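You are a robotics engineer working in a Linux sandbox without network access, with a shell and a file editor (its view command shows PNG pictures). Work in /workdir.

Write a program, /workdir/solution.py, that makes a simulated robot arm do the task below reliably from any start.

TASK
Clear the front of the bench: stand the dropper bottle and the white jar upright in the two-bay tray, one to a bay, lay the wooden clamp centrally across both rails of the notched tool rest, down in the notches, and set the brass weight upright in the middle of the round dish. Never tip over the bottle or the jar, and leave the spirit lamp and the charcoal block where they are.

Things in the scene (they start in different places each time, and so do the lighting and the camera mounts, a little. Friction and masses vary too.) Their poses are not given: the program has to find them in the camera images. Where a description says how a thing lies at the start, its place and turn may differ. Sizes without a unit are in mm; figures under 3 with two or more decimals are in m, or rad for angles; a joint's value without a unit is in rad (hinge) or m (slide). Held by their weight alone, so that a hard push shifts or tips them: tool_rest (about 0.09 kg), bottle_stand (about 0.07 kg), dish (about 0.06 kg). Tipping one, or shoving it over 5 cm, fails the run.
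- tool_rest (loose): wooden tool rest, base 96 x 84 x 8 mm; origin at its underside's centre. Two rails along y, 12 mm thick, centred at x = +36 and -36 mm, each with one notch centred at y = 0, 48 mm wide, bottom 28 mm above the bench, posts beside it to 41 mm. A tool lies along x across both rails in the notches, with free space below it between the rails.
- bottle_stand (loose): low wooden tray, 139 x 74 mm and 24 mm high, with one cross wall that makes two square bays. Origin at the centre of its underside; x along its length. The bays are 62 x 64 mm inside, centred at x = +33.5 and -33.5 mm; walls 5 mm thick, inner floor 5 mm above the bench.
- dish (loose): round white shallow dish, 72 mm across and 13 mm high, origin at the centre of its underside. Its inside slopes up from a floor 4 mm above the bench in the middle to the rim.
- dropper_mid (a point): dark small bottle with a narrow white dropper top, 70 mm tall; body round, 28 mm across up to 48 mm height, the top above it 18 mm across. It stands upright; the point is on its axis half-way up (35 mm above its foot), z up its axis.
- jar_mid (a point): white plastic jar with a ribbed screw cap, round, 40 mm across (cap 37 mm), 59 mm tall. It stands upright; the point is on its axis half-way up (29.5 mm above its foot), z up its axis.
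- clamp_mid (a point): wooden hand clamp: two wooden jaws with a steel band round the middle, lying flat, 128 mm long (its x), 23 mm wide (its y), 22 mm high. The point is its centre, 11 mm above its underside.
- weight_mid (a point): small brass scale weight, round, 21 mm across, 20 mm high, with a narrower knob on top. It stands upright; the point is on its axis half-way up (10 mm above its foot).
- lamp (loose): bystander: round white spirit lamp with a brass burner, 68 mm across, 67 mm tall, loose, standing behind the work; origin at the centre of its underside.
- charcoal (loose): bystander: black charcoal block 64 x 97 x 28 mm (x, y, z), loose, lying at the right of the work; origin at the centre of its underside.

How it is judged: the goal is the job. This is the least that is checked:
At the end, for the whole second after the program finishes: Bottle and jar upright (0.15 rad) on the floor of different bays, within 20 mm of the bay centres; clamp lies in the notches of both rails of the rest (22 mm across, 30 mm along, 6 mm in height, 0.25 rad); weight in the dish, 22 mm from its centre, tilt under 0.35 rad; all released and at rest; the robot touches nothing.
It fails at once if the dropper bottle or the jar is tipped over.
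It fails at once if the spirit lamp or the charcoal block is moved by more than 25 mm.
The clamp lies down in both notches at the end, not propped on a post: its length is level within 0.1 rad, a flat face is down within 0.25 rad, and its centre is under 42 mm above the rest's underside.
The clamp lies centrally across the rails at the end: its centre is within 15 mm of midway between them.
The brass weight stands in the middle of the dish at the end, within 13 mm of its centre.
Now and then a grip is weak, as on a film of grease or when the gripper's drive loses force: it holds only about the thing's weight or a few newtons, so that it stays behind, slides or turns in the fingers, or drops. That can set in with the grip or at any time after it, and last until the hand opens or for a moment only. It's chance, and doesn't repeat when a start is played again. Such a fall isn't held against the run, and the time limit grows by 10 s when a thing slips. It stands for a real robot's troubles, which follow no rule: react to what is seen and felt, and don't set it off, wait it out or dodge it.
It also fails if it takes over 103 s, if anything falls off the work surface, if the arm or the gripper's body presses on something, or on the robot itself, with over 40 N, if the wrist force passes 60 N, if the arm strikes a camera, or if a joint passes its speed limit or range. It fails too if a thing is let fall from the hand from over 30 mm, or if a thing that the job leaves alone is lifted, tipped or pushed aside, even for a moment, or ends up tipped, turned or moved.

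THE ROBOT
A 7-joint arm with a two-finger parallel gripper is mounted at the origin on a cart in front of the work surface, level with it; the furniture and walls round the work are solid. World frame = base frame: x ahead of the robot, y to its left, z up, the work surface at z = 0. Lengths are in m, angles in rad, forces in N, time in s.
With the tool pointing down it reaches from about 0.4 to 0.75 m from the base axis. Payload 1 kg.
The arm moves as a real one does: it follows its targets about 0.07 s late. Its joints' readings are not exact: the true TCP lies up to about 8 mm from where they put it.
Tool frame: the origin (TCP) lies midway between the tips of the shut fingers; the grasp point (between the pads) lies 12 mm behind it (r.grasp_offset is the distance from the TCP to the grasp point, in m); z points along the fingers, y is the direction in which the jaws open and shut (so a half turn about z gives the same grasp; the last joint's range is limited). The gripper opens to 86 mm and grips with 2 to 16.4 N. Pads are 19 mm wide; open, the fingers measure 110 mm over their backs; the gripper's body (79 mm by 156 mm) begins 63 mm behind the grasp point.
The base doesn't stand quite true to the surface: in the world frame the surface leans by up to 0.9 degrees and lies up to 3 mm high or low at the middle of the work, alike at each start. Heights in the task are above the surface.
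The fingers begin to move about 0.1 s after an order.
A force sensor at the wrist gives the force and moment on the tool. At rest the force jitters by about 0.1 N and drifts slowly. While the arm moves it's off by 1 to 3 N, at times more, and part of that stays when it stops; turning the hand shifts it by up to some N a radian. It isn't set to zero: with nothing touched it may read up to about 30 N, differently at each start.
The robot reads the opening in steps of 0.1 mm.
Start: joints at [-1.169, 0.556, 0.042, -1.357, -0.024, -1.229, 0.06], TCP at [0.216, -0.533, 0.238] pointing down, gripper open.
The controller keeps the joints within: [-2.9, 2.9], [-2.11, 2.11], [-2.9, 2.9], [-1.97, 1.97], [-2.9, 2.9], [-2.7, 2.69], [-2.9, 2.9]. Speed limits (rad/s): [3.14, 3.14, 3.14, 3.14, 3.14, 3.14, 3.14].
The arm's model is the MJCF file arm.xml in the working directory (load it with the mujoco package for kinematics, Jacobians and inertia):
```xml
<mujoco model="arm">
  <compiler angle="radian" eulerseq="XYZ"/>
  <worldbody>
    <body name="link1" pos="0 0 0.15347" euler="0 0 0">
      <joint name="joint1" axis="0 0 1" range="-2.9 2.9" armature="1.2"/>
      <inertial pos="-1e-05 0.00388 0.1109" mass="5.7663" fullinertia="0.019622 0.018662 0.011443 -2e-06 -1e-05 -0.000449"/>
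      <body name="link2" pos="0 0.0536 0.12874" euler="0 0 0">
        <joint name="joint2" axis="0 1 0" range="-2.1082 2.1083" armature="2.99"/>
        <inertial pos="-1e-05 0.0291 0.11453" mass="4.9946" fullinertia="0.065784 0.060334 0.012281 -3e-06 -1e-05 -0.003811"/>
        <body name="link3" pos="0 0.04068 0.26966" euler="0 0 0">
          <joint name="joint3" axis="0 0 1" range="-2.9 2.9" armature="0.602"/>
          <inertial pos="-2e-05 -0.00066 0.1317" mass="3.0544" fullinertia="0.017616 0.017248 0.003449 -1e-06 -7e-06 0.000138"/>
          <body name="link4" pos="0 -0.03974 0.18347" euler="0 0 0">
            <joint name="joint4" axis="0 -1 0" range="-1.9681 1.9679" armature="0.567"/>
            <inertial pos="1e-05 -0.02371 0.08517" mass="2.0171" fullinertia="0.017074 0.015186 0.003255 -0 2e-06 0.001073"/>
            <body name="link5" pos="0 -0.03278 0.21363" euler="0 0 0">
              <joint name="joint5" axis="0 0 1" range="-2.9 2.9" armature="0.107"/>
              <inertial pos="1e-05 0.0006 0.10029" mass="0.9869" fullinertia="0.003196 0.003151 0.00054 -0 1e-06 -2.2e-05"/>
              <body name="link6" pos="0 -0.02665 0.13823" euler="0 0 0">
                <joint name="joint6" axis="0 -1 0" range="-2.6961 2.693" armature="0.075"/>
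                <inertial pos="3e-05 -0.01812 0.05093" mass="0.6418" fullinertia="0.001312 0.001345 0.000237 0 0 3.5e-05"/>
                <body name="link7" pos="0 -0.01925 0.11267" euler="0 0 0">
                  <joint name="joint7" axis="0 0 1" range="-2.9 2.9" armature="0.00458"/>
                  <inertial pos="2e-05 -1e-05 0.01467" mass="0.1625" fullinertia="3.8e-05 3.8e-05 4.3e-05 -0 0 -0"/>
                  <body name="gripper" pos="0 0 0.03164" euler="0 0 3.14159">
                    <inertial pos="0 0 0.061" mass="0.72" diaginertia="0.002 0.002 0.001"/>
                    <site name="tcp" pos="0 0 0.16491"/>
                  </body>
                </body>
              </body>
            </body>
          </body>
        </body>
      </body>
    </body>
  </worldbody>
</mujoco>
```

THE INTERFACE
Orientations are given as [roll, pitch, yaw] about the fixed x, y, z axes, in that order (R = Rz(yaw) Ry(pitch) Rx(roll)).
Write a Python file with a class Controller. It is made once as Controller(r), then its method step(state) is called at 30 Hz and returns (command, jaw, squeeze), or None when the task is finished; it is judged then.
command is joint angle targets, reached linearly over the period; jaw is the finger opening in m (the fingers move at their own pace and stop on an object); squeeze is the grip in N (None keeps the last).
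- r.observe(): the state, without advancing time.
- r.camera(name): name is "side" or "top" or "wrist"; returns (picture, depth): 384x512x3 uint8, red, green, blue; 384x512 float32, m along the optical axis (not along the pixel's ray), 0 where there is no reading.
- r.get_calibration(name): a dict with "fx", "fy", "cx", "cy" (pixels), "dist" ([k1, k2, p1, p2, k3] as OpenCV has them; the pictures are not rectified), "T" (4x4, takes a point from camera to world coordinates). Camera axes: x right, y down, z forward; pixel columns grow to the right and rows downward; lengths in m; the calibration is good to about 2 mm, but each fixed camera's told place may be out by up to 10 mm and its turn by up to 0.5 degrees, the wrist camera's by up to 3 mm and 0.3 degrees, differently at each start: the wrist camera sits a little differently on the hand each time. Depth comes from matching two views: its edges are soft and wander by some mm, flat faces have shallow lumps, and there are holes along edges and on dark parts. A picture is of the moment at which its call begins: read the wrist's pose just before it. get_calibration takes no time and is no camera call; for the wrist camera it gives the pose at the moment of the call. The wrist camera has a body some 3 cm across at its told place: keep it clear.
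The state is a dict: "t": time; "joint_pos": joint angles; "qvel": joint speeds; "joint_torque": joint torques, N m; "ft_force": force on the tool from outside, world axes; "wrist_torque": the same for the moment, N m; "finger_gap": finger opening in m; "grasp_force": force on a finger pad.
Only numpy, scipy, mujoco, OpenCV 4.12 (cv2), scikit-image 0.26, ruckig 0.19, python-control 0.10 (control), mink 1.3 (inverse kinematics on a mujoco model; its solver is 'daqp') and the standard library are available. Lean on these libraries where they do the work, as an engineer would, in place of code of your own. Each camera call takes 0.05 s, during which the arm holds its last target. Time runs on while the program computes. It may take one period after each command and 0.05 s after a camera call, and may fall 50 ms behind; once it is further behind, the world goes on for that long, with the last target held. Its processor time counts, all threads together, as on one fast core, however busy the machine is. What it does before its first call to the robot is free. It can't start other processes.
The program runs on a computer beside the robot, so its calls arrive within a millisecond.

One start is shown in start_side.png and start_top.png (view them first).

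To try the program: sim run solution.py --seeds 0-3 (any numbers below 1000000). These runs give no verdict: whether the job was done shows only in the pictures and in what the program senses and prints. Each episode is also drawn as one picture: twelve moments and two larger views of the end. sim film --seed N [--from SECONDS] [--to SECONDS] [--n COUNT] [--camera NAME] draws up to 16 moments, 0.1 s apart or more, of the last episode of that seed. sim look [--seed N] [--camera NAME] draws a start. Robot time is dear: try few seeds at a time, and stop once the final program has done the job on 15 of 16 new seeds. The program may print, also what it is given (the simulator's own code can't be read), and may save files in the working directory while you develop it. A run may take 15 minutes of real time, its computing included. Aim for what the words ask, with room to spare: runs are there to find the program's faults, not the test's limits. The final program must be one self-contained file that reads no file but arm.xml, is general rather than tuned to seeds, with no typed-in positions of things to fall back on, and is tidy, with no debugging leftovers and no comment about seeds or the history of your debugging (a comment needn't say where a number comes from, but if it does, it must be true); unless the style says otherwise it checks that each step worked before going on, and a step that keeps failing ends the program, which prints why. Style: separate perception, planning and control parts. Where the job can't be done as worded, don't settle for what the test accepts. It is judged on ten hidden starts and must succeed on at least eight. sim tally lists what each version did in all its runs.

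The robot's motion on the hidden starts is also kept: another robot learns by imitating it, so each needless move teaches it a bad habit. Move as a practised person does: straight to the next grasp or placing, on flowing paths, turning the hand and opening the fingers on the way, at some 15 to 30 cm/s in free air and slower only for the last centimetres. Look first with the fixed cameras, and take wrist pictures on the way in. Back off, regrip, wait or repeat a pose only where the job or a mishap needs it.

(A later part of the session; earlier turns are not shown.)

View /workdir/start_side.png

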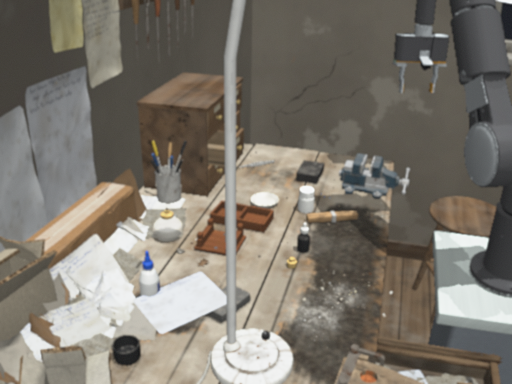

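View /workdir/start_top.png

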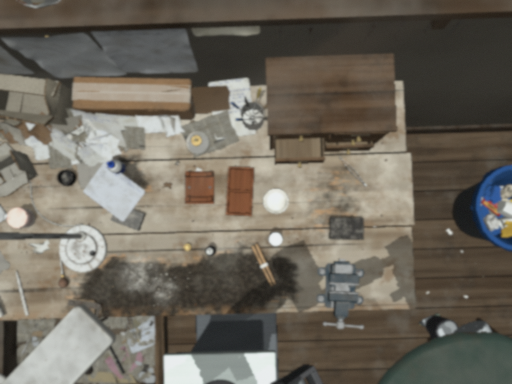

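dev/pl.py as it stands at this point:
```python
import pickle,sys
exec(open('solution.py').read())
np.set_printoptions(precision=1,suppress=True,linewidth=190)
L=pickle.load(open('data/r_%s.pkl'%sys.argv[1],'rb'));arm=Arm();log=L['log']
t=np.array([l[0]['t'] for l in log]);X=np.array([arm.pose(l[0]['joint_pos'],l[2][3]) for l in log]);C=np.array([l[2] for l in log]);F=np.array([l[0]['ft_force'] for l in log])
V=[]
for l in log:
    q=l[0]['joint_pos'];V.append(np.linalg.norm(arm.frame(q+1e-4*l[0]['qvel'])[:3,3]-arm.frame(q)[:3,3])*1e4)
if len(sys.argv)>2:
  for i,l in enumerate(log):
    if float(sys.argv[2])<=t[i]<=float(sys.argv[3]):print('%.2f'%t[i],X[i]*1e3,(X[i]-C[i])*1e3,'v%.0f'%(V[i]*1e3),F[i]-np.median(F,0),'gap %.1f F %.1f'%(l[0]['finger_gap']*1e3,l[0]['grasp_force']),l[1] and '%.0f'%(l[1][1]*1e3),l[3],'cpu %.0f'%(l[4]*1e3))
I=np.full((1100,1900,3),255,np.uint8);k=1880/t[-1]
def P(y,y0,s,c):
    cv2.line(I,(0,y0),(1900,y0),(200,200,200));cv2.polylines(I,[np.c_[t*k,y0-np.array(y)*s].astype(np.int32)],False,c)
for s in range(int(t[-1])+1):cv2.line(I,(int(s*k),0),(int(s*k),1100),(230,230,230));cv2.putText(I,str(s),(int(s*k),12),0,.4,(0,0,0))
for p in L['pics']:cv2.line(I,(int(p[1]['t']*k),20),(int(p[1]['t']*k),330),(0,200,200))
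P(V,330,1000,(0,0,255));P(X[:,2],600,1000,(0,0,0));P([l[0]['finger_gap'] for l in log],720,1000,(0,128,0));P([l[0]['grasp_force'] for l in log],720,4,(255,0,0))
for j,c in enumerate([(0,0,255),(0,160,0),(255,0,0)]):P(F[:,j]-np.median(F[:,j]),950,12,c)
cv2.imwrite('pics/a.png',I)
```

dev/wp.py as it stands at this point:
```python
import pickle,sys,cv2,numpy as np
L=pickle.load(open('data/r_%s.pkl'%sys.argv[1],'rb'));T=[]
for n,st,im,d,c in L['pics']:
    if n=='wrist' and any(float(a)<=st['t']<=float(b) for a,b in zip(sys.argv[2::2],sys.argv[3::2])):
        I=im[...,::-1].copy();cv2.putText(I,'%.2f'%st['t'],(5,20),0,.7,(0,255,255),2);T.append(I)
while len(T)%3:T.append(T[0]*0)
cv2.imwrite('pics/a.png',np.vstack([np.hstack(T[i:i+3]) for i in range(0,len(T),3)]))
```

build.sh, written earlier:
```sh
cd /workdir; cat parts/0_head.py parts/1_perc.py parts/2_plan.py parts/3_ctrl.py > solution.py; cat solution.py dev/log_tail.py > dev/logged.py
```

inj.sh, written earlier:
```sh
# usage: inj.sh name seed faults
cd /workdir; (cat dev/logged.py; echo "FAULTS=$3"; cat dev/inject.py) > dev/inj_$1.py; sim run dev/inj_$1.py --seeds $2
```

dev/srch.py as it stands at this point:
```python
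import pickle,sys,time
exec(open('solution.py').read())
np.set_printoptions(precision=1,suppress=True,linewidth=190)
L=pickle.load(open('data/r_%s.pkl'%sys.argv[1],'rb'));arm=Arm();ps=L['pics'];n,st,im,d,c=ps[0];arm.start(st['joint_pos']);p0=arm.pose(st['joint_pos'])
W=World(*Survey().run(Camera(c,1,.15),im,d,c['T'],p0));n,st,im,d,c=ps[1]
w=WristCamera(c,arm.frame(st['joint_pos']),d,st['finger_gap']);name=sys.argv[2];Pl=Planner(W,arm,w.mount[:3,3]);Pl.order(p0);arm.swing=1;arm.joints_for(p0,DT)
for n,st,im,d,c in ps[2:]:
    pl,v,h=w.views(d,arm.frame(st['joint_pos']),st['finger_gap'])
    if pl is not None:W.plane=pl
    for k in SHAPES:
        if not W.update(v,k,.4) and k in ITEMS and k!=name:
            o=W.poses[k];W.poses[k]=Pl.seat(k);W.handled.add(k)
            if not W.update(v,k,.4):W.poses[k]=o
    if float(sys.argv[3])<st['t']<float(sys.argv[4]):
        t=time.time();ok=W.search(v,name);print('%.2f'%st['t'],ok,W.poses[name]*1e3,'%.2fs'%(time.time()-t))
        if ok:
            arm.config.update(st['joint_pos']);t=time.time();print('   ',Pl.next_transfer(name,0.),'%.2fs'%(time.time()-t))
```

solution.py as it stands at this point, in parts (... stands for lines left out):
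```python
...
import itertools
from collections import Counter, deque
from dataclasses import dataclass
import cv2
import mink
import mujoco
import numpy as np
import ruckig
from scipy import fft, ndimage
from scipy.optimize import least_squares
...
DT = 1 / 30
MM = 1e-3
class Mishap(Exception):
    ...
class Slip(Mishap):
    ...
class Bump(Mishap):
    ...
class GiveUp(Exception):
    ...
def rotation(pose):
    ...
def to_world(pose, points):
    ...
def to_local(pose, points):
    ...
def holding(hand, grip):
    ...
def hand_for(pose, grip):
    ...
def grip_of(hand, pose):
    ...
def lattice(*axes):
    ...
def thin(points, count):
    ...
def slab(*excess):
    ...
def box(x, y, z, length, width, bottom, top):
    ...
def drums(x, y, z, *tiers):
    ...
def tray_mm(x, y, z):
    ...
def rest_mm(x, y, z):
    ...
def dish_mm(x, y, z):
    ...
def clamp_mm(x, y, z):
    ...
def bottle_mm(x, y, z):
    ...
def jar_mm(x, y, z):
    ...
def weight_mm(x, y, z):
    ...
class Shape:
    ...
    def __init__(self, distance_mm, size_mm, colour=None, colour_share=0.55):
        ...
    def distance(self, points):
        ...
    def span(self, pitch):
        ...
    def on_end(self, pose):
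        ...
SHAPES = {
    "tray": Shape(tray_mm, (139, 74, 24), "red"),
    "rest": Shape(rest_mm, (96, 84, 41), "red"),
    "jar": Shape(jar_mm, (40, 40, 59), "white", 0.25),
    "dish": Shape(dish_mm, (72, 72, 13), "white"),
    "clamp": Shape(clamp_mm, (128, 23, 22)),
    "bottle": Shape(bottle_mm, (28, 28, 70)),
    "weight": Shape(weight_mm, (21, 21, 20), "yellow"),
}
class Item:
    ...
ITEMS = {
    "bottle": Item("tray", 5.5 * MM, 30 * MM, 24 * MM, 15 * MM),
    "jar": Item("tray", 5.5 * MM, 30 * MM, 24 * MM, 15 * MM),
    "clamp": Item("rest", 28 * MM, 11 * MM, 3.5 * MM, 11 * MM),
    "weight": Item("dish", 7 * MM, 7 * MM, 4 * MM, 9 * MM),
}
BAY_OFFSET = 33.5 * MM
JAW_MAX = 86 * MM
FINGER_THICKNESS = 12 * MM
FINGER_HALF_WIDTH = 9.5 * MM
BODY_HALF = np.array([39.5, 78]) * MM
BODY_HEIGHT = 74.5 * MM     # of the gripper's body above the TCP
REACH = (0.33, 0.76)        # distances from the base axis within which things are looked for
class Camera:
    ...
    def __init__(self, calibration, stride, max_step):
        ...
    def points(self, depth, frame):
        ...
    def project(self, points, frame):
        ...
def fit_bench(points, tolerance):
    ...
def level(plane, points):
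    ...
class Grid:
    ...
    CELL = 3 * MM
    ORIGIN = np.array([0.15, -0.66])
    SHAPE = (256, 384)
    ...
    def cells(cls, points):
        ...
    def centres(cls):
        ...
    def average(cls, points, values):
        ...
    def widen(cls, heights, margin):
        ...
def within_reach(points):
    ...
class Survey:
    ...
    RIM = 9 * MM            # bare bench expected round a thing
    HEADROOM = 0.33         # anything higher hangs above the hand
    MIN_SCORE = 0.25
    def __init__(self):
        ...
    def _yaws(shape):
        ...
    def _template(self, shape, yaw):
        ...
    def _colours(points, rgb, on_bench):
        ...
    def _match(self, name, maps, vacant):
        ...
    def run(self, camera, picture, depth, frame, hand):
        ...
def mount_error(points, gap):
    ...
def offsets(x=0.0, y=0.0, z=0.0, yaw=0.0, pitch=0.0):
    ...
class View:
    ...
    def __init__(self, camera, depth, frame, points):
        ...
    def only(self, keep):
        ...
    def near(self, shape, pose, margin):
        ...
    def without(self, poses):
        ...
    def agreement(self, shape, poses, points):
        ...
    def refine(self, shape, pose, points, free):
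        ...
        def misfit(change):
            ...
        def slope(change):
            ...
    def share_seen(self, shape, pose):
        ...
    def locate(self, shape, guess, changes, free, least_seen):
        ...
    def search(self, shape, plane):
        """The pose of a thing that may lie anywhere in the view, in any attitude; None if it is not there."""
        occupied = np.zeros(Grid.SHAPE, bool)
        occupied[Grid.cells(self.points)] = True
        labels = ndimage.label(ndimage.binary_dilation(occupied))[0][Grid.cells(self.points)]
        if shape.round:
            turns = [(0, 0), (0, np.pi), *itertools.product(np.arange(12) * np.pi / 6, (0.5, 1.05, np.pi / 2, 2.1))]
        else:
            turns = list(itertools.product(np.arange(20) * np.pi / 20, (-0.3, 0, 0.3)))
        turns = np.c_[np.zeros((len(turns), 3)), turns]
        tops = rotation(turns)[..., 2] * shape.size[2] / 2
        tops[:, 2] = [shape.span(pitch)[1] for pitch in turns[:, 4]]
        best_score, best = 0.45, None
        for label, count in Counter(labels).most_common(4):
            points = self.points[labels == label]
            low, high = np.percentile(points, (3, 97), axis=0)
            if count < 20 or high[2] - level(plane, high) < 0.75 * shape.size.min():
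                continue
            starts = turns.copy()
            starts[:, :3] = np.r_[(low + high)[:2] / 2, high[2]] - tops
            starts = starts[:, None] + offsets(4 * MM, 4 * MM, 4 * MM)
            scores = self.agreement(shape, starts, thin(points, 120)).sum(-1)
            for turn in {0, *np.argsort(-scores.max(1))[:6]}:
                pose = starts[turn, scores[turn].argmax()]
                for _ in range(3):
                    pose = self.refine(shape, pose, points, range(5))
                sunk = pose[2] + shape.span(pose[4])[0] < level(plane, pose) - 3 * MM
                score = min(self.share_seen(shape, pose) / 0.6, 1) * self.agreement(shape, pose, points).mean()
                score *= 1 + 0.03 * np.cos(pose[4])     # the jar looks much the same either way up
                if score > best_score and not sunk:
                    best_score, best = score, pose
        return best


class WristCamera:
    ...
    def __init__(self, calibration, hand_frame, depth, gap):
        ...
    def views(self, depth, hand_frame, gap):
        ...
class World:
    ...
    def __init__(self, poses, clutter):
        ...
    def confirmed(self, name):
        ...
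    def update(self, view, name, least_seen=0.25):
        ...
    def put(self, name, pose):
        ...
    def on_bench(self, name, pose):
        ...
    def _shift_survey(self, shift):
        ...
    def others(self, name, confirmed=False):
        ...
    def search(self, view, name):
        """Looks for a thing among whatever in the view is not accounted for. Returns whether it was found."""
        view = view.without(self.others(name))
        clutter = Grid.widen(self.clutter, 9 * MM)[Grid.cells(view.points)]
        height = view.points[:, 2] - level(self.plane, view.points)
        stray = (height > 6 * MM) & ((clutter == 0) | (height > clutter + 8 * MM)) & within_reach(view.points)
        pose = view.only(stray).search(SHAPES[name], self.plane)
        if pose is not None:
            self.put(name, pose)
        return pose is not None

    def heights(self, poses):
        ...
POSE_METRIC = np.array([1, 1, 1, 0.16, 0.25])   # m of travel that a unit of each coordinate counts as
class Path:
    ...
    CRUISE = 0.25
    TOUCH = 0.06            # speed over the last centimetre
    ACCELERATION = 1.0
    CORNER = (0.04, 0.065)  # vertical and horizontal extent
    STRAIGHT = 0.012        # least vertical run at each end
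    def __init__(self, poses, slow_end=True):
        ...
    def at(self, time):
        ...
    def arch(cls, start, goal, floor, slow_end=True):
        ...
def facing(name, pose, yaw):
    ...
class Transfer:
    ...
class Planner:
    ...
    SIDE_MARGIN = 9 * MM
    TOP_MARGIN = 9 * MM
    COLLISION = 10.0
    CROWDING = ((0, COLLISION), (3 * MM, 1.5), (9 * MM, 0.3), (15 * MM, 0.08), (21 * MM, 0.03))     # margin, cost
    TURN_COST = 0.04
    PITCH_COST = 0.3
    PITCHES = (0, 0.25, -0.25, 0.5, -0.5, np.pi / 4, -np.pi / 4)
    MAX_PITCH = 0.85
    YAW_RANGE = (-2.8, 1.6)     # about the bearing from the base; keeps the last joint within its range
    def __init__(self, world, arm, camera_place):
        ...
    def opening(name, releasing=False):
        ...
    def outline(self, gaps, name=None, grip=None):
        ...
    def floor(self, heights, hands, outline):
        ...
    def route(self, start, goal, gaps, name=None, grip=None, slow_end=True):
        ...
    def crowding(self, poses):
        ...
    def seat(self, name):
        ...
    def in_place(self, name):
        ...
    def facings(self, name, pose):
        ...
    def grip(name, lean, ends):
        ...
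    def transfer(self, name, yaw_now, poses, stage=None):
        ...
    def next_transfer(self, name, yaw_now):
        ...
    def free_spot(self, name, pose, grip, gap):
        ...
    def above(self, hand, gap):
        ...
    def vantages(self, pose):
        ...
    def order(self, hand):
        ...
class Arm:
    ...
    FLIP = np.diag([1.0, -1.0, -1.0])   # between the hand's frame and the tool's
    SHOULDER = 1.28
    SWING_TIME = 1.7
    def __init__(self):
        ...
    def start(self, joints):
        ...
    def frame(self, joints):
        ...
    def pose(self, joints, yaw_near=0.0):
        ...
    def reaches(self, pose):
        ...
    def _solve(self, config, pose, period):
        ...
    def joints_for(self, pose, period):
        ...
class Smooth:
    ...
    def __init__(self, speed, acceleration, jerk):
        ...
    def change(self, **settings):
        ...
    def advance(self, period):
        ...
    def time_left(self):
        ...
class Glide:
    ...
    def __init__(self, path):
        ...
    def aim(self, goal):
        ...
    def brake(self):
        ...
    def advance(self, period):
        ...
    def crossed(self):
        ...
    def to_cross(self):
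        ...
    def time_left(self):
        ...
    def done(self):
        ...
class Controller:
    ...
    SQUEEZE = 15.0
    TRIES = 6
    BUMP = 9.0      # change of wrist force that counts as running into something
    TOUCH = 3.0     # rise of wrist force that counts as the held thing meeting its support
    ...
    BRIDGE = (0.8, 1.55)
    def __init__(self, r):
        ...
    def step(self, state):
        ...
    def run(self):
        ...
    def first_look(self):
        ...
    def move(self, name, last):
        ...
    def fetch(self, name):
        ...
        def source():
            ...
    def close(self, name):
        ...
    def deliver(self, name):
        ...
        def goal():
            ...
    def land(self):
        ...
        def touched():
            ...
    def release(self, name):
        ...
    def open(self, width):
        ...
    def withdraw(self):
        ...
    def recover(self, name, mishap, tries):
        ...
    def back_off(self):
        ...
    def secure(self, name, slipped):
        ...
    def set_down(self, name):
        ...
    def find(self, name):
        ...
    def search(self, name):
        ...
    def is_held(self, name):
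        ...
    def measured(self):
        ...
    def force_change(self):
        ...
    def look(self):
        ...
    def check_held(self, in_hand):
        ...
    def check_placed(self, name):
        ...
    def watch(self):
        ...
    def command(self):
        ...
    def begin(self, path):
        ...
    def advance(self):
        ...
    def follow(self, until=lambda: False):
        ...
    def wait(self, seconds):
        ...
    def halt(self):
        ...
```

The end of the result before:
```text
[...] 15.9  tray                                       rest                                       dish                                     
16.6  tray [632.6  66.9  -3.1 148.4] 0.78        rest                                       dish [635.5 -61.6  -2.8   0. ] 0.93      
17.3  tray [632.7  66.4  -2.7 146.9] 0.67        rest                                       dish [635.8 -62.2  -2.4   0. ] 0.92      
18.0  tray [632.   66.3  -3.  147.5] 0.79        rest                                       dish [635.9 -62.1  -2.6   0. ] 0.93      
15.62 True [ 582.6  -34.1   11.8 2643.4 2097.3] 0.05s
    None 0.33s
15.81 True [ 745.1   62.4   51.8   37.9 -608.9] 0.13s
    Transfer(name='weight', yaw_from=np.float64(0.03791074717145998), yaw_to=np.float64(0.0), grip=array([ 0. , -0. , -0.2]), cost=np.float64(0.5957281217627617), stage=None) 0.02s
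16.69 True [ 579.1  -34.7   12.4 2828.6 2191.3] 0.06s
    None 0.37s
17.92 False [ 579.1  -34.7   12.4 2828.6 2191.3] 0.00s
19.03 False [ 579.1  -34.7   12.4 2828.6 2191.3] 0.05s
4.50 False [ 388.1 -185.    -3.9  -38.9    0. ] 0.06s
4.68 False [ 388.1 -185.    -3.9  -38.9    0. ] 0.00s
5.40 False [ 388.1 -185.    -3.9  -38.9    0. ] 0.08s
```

```bash
cd /workdir; python - <<'E'
exec(open('dev/ed.py').read())
sub(P,'''        stray = (height > 6 * MM) & ((clutter == 0) | (height > clutter + 8 * MM)) & within_reach(view.points)
''','''        stray = (clutter < 12 * MM) & (height > clutter + 6 * MM) & within_reach(view.points)
''')
sub(P,'clutter = Grid.widen(self.clutter, 9 * MM)[','clutter = Grid.widen(self.clutter, 6 * MM)[')
sub(P,"level(plane, pose) - 3 * MM\n","level(plane, pose) - 0.1 * shape.size.max()\n")
E
sh dev/build.sh; sed 's/^\( *\)if score > best_score and not sunk:/\1print(count,(pose*1e3).round(),sunk,round(score,2),round(self.share_seen(shape, pose),2))\n&/' solution.py > /tmp/s.py; sed "s#open('solution.py')#open('/tmp/s.py')#" dev/srch.py > /tmp/srch.py; python /tmp/srch.py 14987720 clamp 5.3 5.5;  python /tmp/srch.py 14987720 weight 15.5 17
```

```text
571 [ 482. -205.   11.  -26. -289.] False 0.8 0.79
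571 [ 482. -203.   11.  -85. -289.] False 0.79 0.79
571 [ 482. -203.   11.  -91. -284.] False 0.79 0.79
571 [ 482. -202.   11. 3057.  288.] False 0.79 0.77
571 [ 482. -203.   11. 3056.  289.] False 0.79 0.76
571 [ 482. -203.   11. 3056.  289.] False 0.79 0.77
5.40 True [ 482.1 -205.2   10.7  -26.4 -289.1] 0.08s
    Transfer(name='clamp', yaw_from=np.float64(-0.02643310405531691), yaw_to=np.float64(-0.08521248136144326), grip=array([ 0., -0.,  0.]), cost=np.float64(0.09032197729512628), stage=None) 0.01s
216 [ 578.  -30.   -0.  552. -144.] False 0.89 0.98
216 [ 578.  -29.   -0. 3916.  271.] False 0.89 0.97
216 [ 579.  -25.    4. 4289. 1036.] False 0.86 0.96
216 [ 578.  -25.    2. 4529.  719.] False 0.85 0.95
216 [ 583.  -34.   12. 2643. 2097.] False 0.97 1.0
216 [ 578.  -29.   -0. 3912.  265.] False 0.89 0.97
15.62 True [ 582.6  -34.1   11.8 2643.4 2097.3] 0.06s
    None 0.36s
219 [ 576.  -32.   -1. -176. -217.] False 0.89 0.98
219 [ 576.  -29.    0. 4120.  442.] False 0.88 0.95
219 [ 571.  -38.    2. 1177.  780.] False 0.84 0.99
219 [ 574.  -36.   -0. 1488.  441.] False 0.83 0.99
219 [ 575.  -34.   -1. 2138.  318.] False 0.86 0.98
219 [ 580.  -35.   13. 2836. 2190.] False 0.95 1.0
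219 [ 580.  -35.   13. 2836. 2190.] False 0.95 1.0
15.81 True [ 579.8  -34.8   12.6 2835.5 2190.3] 0.07s
    None 0.37s
116 [573. -32.  -1. 262.  39.] False 0.77 0.99
116 [ 573.  -32.   -1. 3954.   -3.] False 0.78 0.98
116 [ 573.  -26.    2. 4669.  749.] False 0.83 0.97
116 [570. -37.   1. 983. 693.] False 0.8 0.98
116 [ 573.  -35.   -0. 1491.  406.] False 0.79 0.96
116 [ 579.  -35.   12. 2829. 2191.] False 0.93 0.99
116 [ 579.  -35.   12. 2829. 2191.] False 0.93 0.99
16.69 True [ 579.1  -34.7   12.4 2828.6 2191.3] 0.06s
    None 0.37s
```

```bash
cd /workdir; (sh dev/inj.sh stay 7 "dict(jar=(0,.5,.001),bottle=(0,.5,.001),clamp=(0,.5,.001),weight=(0,.4,.0015))" > /tmp/o1 &
sh dev/inj.sh d2 6 "dict(weight=(.55,.2,.002),bottle=(.7,.2,.002))" > /tmp/o2 &
sh dev/inj.sh d3 10 "dict(jar=(.55,.25,.002),weight=(.45,.2,.002))" > /tmp/o3 & wait); cat /tmp/o1 /tmp/o2 /tmp/o3
```

```text
seed 7: ran (27.05 s, 0.22 s of it while the program computed)
  peaks (forces smoothed over 0.04 s; joint_speed as a share of its limit): {'wrist_N': 5.17, 'joint_speed': 0.55}
  printed:
      3.7 held weight d 2.6 1.0 -10.2 0.0 0.0 gap 19.9 F 9.0
    3.7 s: the weight has shifted in the fingers
      4.0 set down weight 2.5 -41.7 -4.6
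      4.4 found weight 409.5 -135.3 -2.3 256.1 0.0
      9.6 held jar d 3.4 0.3 -8.6 0.0 -12.0 gap 39.3 F 9.0
    9.6 s: the jar has shifted in the fingers
      9.9 set down jar -5.0 -62.5 0.2
      10.2 found jar 450.0 -84.8 -1.7 518.7 0.0
      15.5 held bottle d 1.7 0.5 -9.1 0.0 0.4 gap 27.7 F 9.0
    15.5 s: the bottle has shifted in the fingers
      15.8 set down bottle -4.1 -63.8 0.5
      16.1 found bottle 461.7 79.2 -3.4 780.7 0.0
      21.1 held clamp d 2.3 1.1 -9.4 0.0 30.2 gap 22.9 F 9.0
    21.1 s: the clamp has shifted in the fingers
      21.3 set down clamp -0.8 -44.5 1.0
      21.7 found clamp 451.6 20.5 -3.0 -324.5 11.0
    Done: all four things were seen in their places.
    log 15240325 survey spread 3.8 minF 9.0
seed 7 drawn, picture: /workdir/pics/film_39_7.png
1 run
seed 6: ran (17.4 s, 0.65 s of it while the program computed)
  peaks (forces smoothed over 0.04 s; joint_speed as a share of its limit): {'wrist_N': 3.74, 'joint_speed': 0.53}
  printed:
    7.9 s: the grip on the bottle has gone weak
      8.1 set down bottle -3.0 -42.1 2.8
      8.4 found bottle 413.1 -86.2 -3.1 -530.7 0.0
    14.1 s: the weight has slipped
      15.7 found weight 577.4 -91.5 9.1 3327.5 1570.8
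    Stopped: the weight lies where the hand cannot take it.
    log 15240439 survey spread 7.8 minF 0.0
seed 6 drawn, picture: /workdir/pics/film_40_6.png
1 run
seed 10: ran (20.84 s, 0.59 s of it while the program computed)
  peaks (forces smoothed over 0.04 s; joint_speed as a share of its limit): {'wrist_N': 3.66, 'joint_speed': 0.57}
  printed:
    11.9 s: the grip on the jar has gone weak
      12.0 set down jar -1.3 -40.3 1.2
      12.4 found jar 459.3 100.4 -3.2 -269.5 0.0
    17.5 s: the weight has slipped
      19.2 found weight 477.6 32.8 12.8 3191.8 2135.6
    Stopped: the weight lies where the hand cannot take it.
    log 15240366 survey spread 3.1 minF 0.0
seed 10 drawn, picture: /workdir/pics/film_41_10.png
1 run
```

```bash
cd /workdir; python dev/pl.py 15240439 7.4 8.9 | cut -c1-170; python dev/pl.py 15240366 11.55 12.1 | cut -c1-170; python dev/wp.py 15240439 15.6 17; cp pics/a.png /tmp/a.png;  python dev/wp.py 15240366 19 21; python -c "
import cv2,numpy as np;cv2.imwrite('pics/a.png',np.vstack([cv2.imread('/tmp/a.png'),cv2.imread('pics/a.png')]))"
```

View /workdir/pics/a.png

```text
7.42 [ 418.5  -86.7   25.1 -522.3   -3.4] [ 1.8 -0.1  3.1  1.3 -3.4] v24 [ 0.2  0.4 -0.1] gap 50.0 F 0.0 0 None cpu 0
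7.46 [ 418.4  -86.7   24.4 -522.5   -3.2] [ 1.6 -0.   2.5  1.1 -3.2] v13 [-0.1 -0.  -0.2] gap 50.0 F 0.0 0 None cpu 0
7.49 [ 418.3  -86.6   24.1 -522.6   -3.2] [ 1.5  0.   2.2  1.  -3.2] v8 [ 0.1 -0.2 -0.1] gap 50.0 F 0.0 0 None cpu 0
7.53 [ 418.2  -86.6   23.9 -522.7   -3.1] [ 1.4  0.1  2.   0.9 -3.1] v6 [ 0.1 -0.1 -0.1] gap 47.9 F 0.0 0 None cpu 0
7.56 [ 418.1  -86.6   23.7 -522.7   -3. ] [ 1.4  0.1  1.8  0.9 -3. ] v3 [ 0.  -0.3 -0.2] gap 43.9 F 0.0 0 None cpu 0
7.59 [ 418.1  -86.5   23.7 -522.8   -2.9] [ 1.3  0.1  1.8  0.8 -2.9] v3 [-0.1 -0.2  0.3] gap 38.7 F 0.0 0 None cpu 0
7.62 [ 418.   -86.5   23.6 -522.9   -2.9] [ 1.2  0.1  1.7  0.7 -2.9] v2 [ 0.2 -0.   0.2] gap 33.2 F 0.0 0 None cpu 0
7.66 [ 417.9  -86.5   23.6 -523.    -2.8] [ 1.1  0.1  1.6  0.6 -2.8] v2 [-0.  -0.   0.4] gap 27.6 F 14.7 0 None cpu 0
7.69 [ 417.9  -86.6   23.5 -523.1   -2.8] [ 1.1  0.1  1.6  0.5 -2.8] v1 [0.1 0.2 0.6] gap 27.3 F 15.0 0 bottle cpu 2
7.72 [ 417.9  -86.6   23.5 -523.2   -2.8] [ 1.1  0.1  1.3  0.4 -2.8] v1 [0.3 0.1 0.7] gap 27.3 F 15.0 0 bottle cpu 0
7.76 [ 417.9  -86.6   23.5 -523.3   -2.8] [ 1.1  0.1  0.4  0.3 -2.8] v1 [ 0.4 -0.   0.9] gap 27.3 F 15.0 0 bottle cpu 0
7.79 [ 417.9  -86.6   23.5 -523.2   -2.8] [ 1.1  0.1 -1.1  0.4 -2.8] v1 [ 0.4 -0.1  1. ] gap 27.3 F 15.0 0 bottle cpu 0
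7.83 [ 417.9  -86.6   23.5 -523.2   -2.8] [ 1.1  0.1 -3.4  0.4 -2.8] v1 [ 0.4 -0.1  0.9] gap 27.3 F 15.0 0 bottle cpu 0
7.86 [ 417.8  -86.4   23.6 -523.2   -2.3] [ 1.   0.3 -6.5  0.4 -2.3] v23 [ 0.6 -0.8 -0. ] gap 27.3 F 15.0 0 bottle cpu 0
7.89 [ 417.3  -85.    23.8 -524.     1.6] [  0.5   1.7 -10.   -0.4   1.6] v56 [-0.   0.6 -0.8] gap 27.7 F 4.7 0 bottle cpu 0
7.92 [ 416.4  -84.2   25.1 -525.3    4.8] [ -0.4   2.5 -12.1  -1.7   4.8] v71 [ 0.2  0.6 -1.5] gap 28.0 F 1.6 0 bottle cpu 0
7.96 [ 415.8  -84.8   28.2 -527.2    4.3] [ -0.9   1.9 -11.3  -3.6   4.3] v117 [-0.2 -0.  -0.8] gap 27.3 F 1.2 0 bottle cpu 0
7.99 [ 415.7  -85.8   32.4 -529.4    2.2] [-1.1  0.9 -8.2 -5.8  2.2] v136 [0.1 0.4 0.3] gap 22.8 F 1.1 0 bottle cpu 0
8.03 [ 415.3  -87.1   36.6 -530.8    0.3] [-1.4 -0.4 -4.1 -7.2  0.3] v117 [-0.4 -0.1  1.2] gap 18.6 F 1.1 0 bottle cpu 0
8.06 [ 415.3  -88.    39.5 -530.7   -1.5] [-1.5 -1.3 -1.2 -7.1 -1.5] v62 [-0.4 -0.8  0.7] gap 17.8 F 0.9 37 None cpu 16
8.14 [ 415.9  -87.3   40.6 -528.8   -0.8] [-0.8 -0.6 -0.1 -5.2 -0.8] v13 [-0.4 -0.2  0.3] gap 17.8 F 1.0 37 None cpu 0
8.18 [ 415.9  -87.1   40.3 -528.1   -0. ] [-0.8 -0.4 -0.4 -4.5 -0. ] v10 [-0.1 -0.2 -0.1] gap 17.8 F 1.0 37 None cpu 0
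8.21 [ 415.9  -87.    40.2 -527.6    0.5] [-0.9 -0.3 -0.5 -4.   0.5] v2 [-0.3 -0.2 -0. ] gap 17.8 F 1.0 37 None cpu 0
8.24 [ 416.   -86.9   40.2 -527.1    0.7] [-0.8 -0.3 -0.5 -3.5  0.7] v4 [-0.  -0.  -0.1] gap 19.8 F 0.0 50 None cpu 0
8.28 [ 416.1  -86.8   40.2 -526.5    0.7] [-0.7 -0.2 -0.6 -2.9  0.7] v5 [-0.   0.1 -0.1] gap 23.9 F 0.0 50 None cpu 0
8.31 [ 416.2  -86.7   40.1 -525.9    0.8] [-0.6 -0.  -0.6 -2.3  0.8] v7 [-0.  -0.2 -0.2] gap 29.0 F 0.0 50 None cpu 0
8.34 [ 416.3  -86.5   40.1 -525.4    1. ] [-0.5  0.1 -0.6 -1.8  1. ] v6 [-0.3  0.1 -0.1] gap 33.1 F 0.0 50 None cpu 0
8.38 [ 416.3  -86.4   40.1 -524.9    1.1] [-0.4  0.2 -0.6 -1.3  1.1] v3 [-0.1  0.1 -0.1] gap 37.1 F 0.0 50 None cpu 24
8.46 [ 416.5  -86.5   40.3 -524.3    0.6] [-0.2  0.1  0.1 -0.7  0.6] v9 [-0.3  0.   0. ] gap 47.3 F 0.0 50 None cpu 0
8.49 [ 416.5  -86.6   40.5 -524.2    0.3] [ 0.2  0.1  2.1 -0.6  0.3] v4 [-0.1  0.1  0.1] gap 48.7 F 0.0 50 None cpu 15
8.57 [ 416.5  -86.5   40.4 -524.1    0.5] [ 0.5  0.2  3.5 -0.5  0.5] v3 [-0.2  0.2 -0.1] gap 49.8 F 0.0 50 None cpu 0
8.61 [ 416.5  -86.6   40.4 -524.1    0.2] [ 0.9  0.1  5.8 -0.5  0.2] v14 [-0.4  0.8 -0.1] gap 49.9 F 0.0 50 None cpu 0
8.64 [ 416.9  -87.7   40.3 -523.9   -2.7] [ 1.7 -1.1  8.2 -0.3 -2.7] v46 [-0.4  0.1  0.6] gap 50.0 F 0.0 50 None cpu 1
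8.68 [ 417.6  -88.8   39.7 -522.8   -5.9] [ 2.8 -2.2  9.9  0.8 -5.9] v46 [ 0.1 -0.8  1. ] gap 50.0 F 0.0 50 None cpu 0
8.71 [ 418.1  -88.7   37.7 -519.7   -6.5] [ 3.7 -2.2 10.   3.9 -6.5] v78 [ 0.7 -0.3  1.9] gap 50.0 F 0.0 50 None cpu 0
8.74 [ 417.7  -88.    34.7 -517.7   -5.3] [ 3.6 -1.5  8.8  5.9 -5.3] v106 [ 0.4 -0.1  0.7] gap 50.0 F 0.0 50 None cpu 0
8.78 [ 416.7  -86.5   31.5 -516.8   -2.6] [ 3.  -0.1  7.1  6.7 -2.6] v107 [-0.  -0.   0.3] gap 50.0 F 0.0 50 None cpu 0
8.81 [ 416.   -85.3   28.8 -516.5   -0.9] [ 2.5  1.1  5.7  7.1 -0.9] v74 [-0.4  0.4 -0.7] gap 50.0 F 0.0 50 None cpu 0
8.84 [ 415.6  -85.    26.9 -516.6   -0.9] [ 2.2  1.4  4.7  7.  -0.9] v52 [0.  0.2 0.1] gap 50.0 F 0.0 50 None cpu 0
8.88 [ 415.2  -85.2   25.3 -517.3   -1.1] [ 1.9  1.1  3.8  6.3 -1.1] v48 [-0.1 -0.1  0.2] gap 50.0 F 0.0 50 None cpu 0
11.56 [ 462.4  101.3   21.4 -261.2   -1.3] [ 0.5 -0.   0.9  0.6 -1.3] v3 [ 0.  -0.2  0.3] gap 50.7 F 0.0 0 None cpu 0
11.59 [ 462.4  101.3   21.4 -261.3   -1.3] [ 0.5 -0.   0.8  0.5 -1.3] v4 [ 0.2 -0.1  0.4] gap 45.2 F 0.0 0 None cpu 0
11.62 [ 462.3  101.3   21.3 -261.3   -1.2] [ 0.5  0.   0.7  0.5 -1.2] v4 [0.4 0.2 1.1] gap 39.4 F 4.9 0 None cpu 0
11.66 [ 462.3  101.3   21.3 -261.4   -1.2] [ 0.5  0.   0.7  0.4 -1.2] v1 [ 0.2 -0.1  0.7] gap 39.3 F 15.0 0 jar cpu 2
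11.69 [ 462.3  101.3   21.3 -261.4   -1.2] [ 0.5  0.   0.4  0.4 -1.2] v1 [0.1 0.1 1. ] gap 39.3 F 15.0 0 jar cpu 0
11.72 [ 462.3  101.3   21.3 -261.5   -1.2] [ 0.5  0.  -0.4  0.3 -1.2] v1 [ 0.1 -0.   1.2] gap 39.3 F 15.0 0 jar cpu 1
11.76 [ 462.3  101.3   21.3 -261.6   -1.2] [ 0.5  0.  -2.   0.2 -1.2] v2 [ 0.1 -0.1  1.1] gap 39.3 F 15.0 0 jar cpu 0
11.79 [ 462.3  101.3   21.3 -261.6   -1.2] [ 0.5  0.  -4.3  0.2 -1.2] v1 [0.1 0.  1. ] gap 39.3 F 15.0 0 jar cpu 0
11.82 [ 462.2  101.4   21.3 -261.6   -0.7] [ 0.3  0.2 -7.4  0.2 -0.7] v24 [ 0.7 -0.5  0.2] gap 39.4 F 8.4 0 jar cpu 1
11.86 [ 461.1  102.4   21.5 -262.5    3.7] [ -0.8   1.1 -10.9  -0.7   3.7] v54 [ 0.   0.4 -0.4] gap 39.5 F 4.3 0 jar cpu 0
11.89 [ 459.8  102.6   22.8 -263.9    7.7] [ -2.1   1.3 -13.1  -2.2   7.7] v72 [-0.6  1.  -1.7] gap 39.5 F 3.6 0 jar cpu 0
11.93 [ 459.1  101.5   25.6 -265.7    8.6] [ -2.8   0.2 -12.7  -3.9   8.6] v113 [-0.2  0.1 -1.8] gap 39.5 F 3.5 0 jar cpu 1
11.96 [ 458.9  100.2   29.5 -268.     7.5] [-2.9 -1.1 -9.7 -6.2  7.5] v137 [ 0.4 -0.2 -0.8] gap 39.5 F 3.5 0 jar cpu 0
11.99 [ 459.2   98.8   33.8 -269.4    5.1] [-2.6 -2.5 -5.6 -7.6  5.1] v125 [-0.2 -0.8  0.3] gap 39.4 F 3.5 0 jar cpu 0
12.03 [ 460.1   98.    37.1 -269.5    1.9] [-1.7 -3.3 -2.4 -7.7  1.9] v80 [ 0.2 -0.9  1.2] gap 38.8 F 3.4 49 None cpu 23
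```

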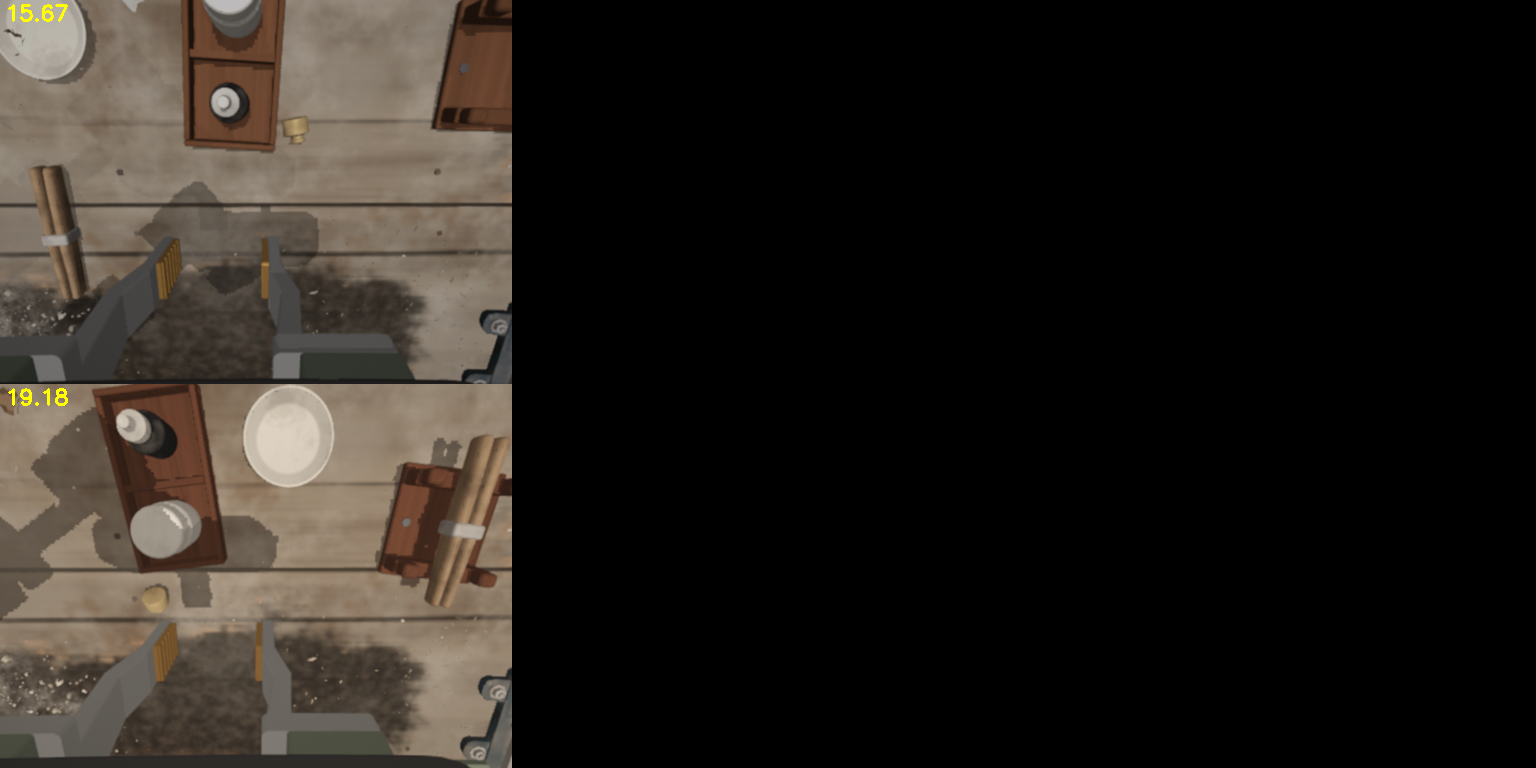

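```bash
cd /workdir; cat >> dev/srch.py <<'E'
            arm.start(st['joint_pos']);arm.rest[1]=1.28;arm.elbow.set_target(arm.rest)
            fa=Pl.grip(name,np.pi/2,[(np.pi/2,3*MM)]);np.set_printoptions(precision=3)
            print(Pl.facings(name,W.poses[name]))
            for yaw in np.arange(-4,4)*np.pi/4:
                s=Pl.free_spot(name,np.r_[W.poses[name][:3],yaw,np.pi/2],fa,JAW_MAX);print(s,'\n   on',Pl.transfer(name,0.,{**W.poses,name:s}),'\n   to',Pl.transfer(name,0.,W.poses,s))
E
python dev/srch.py 15240366 weight 19 19.3
```

```text
19.18 True [ 469.8   29.9   -0.6 1360.4  266.2] 0.07s
    None 0.31s
[[ 0.47   0.03  -0.001 -1.781 -0.266]
 [ 0.47   0.03  -0.001  1.36   0.266]]
[ 0.47   0.03   0.007 -3.142  1.571] 
   on None 
   to None
[ 0.438  0.03   0.007 -2.356  1.571] 
   on None 
   to None
[ 0.422  0.03   0.007 -1.571  1.571] 
   on Transfer(name='weight', yaw_from=np.float64(-1.5707963267948966), yaw_to=np.float64(0.261799), grip=array([-0.008, -0.008,  0.785]), cost=np.float64(0.7782371197822208), stage=None) 
   to None
[ 0.454  0.046  0.007 -0.785  1.571] 
   on None 
   to None
[0.454 0.03  0.007 0.    1.571] 
   on None 
   to None
[0.422 0.014 0.007 0.785 1.571] 
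   on None 
   to None
[0.47  0.062 0.007 1.571 1.571] 
   on None 
   to None
[0.47  0.03  0.007 2.356 1.571] 
   on None 
   to None
```

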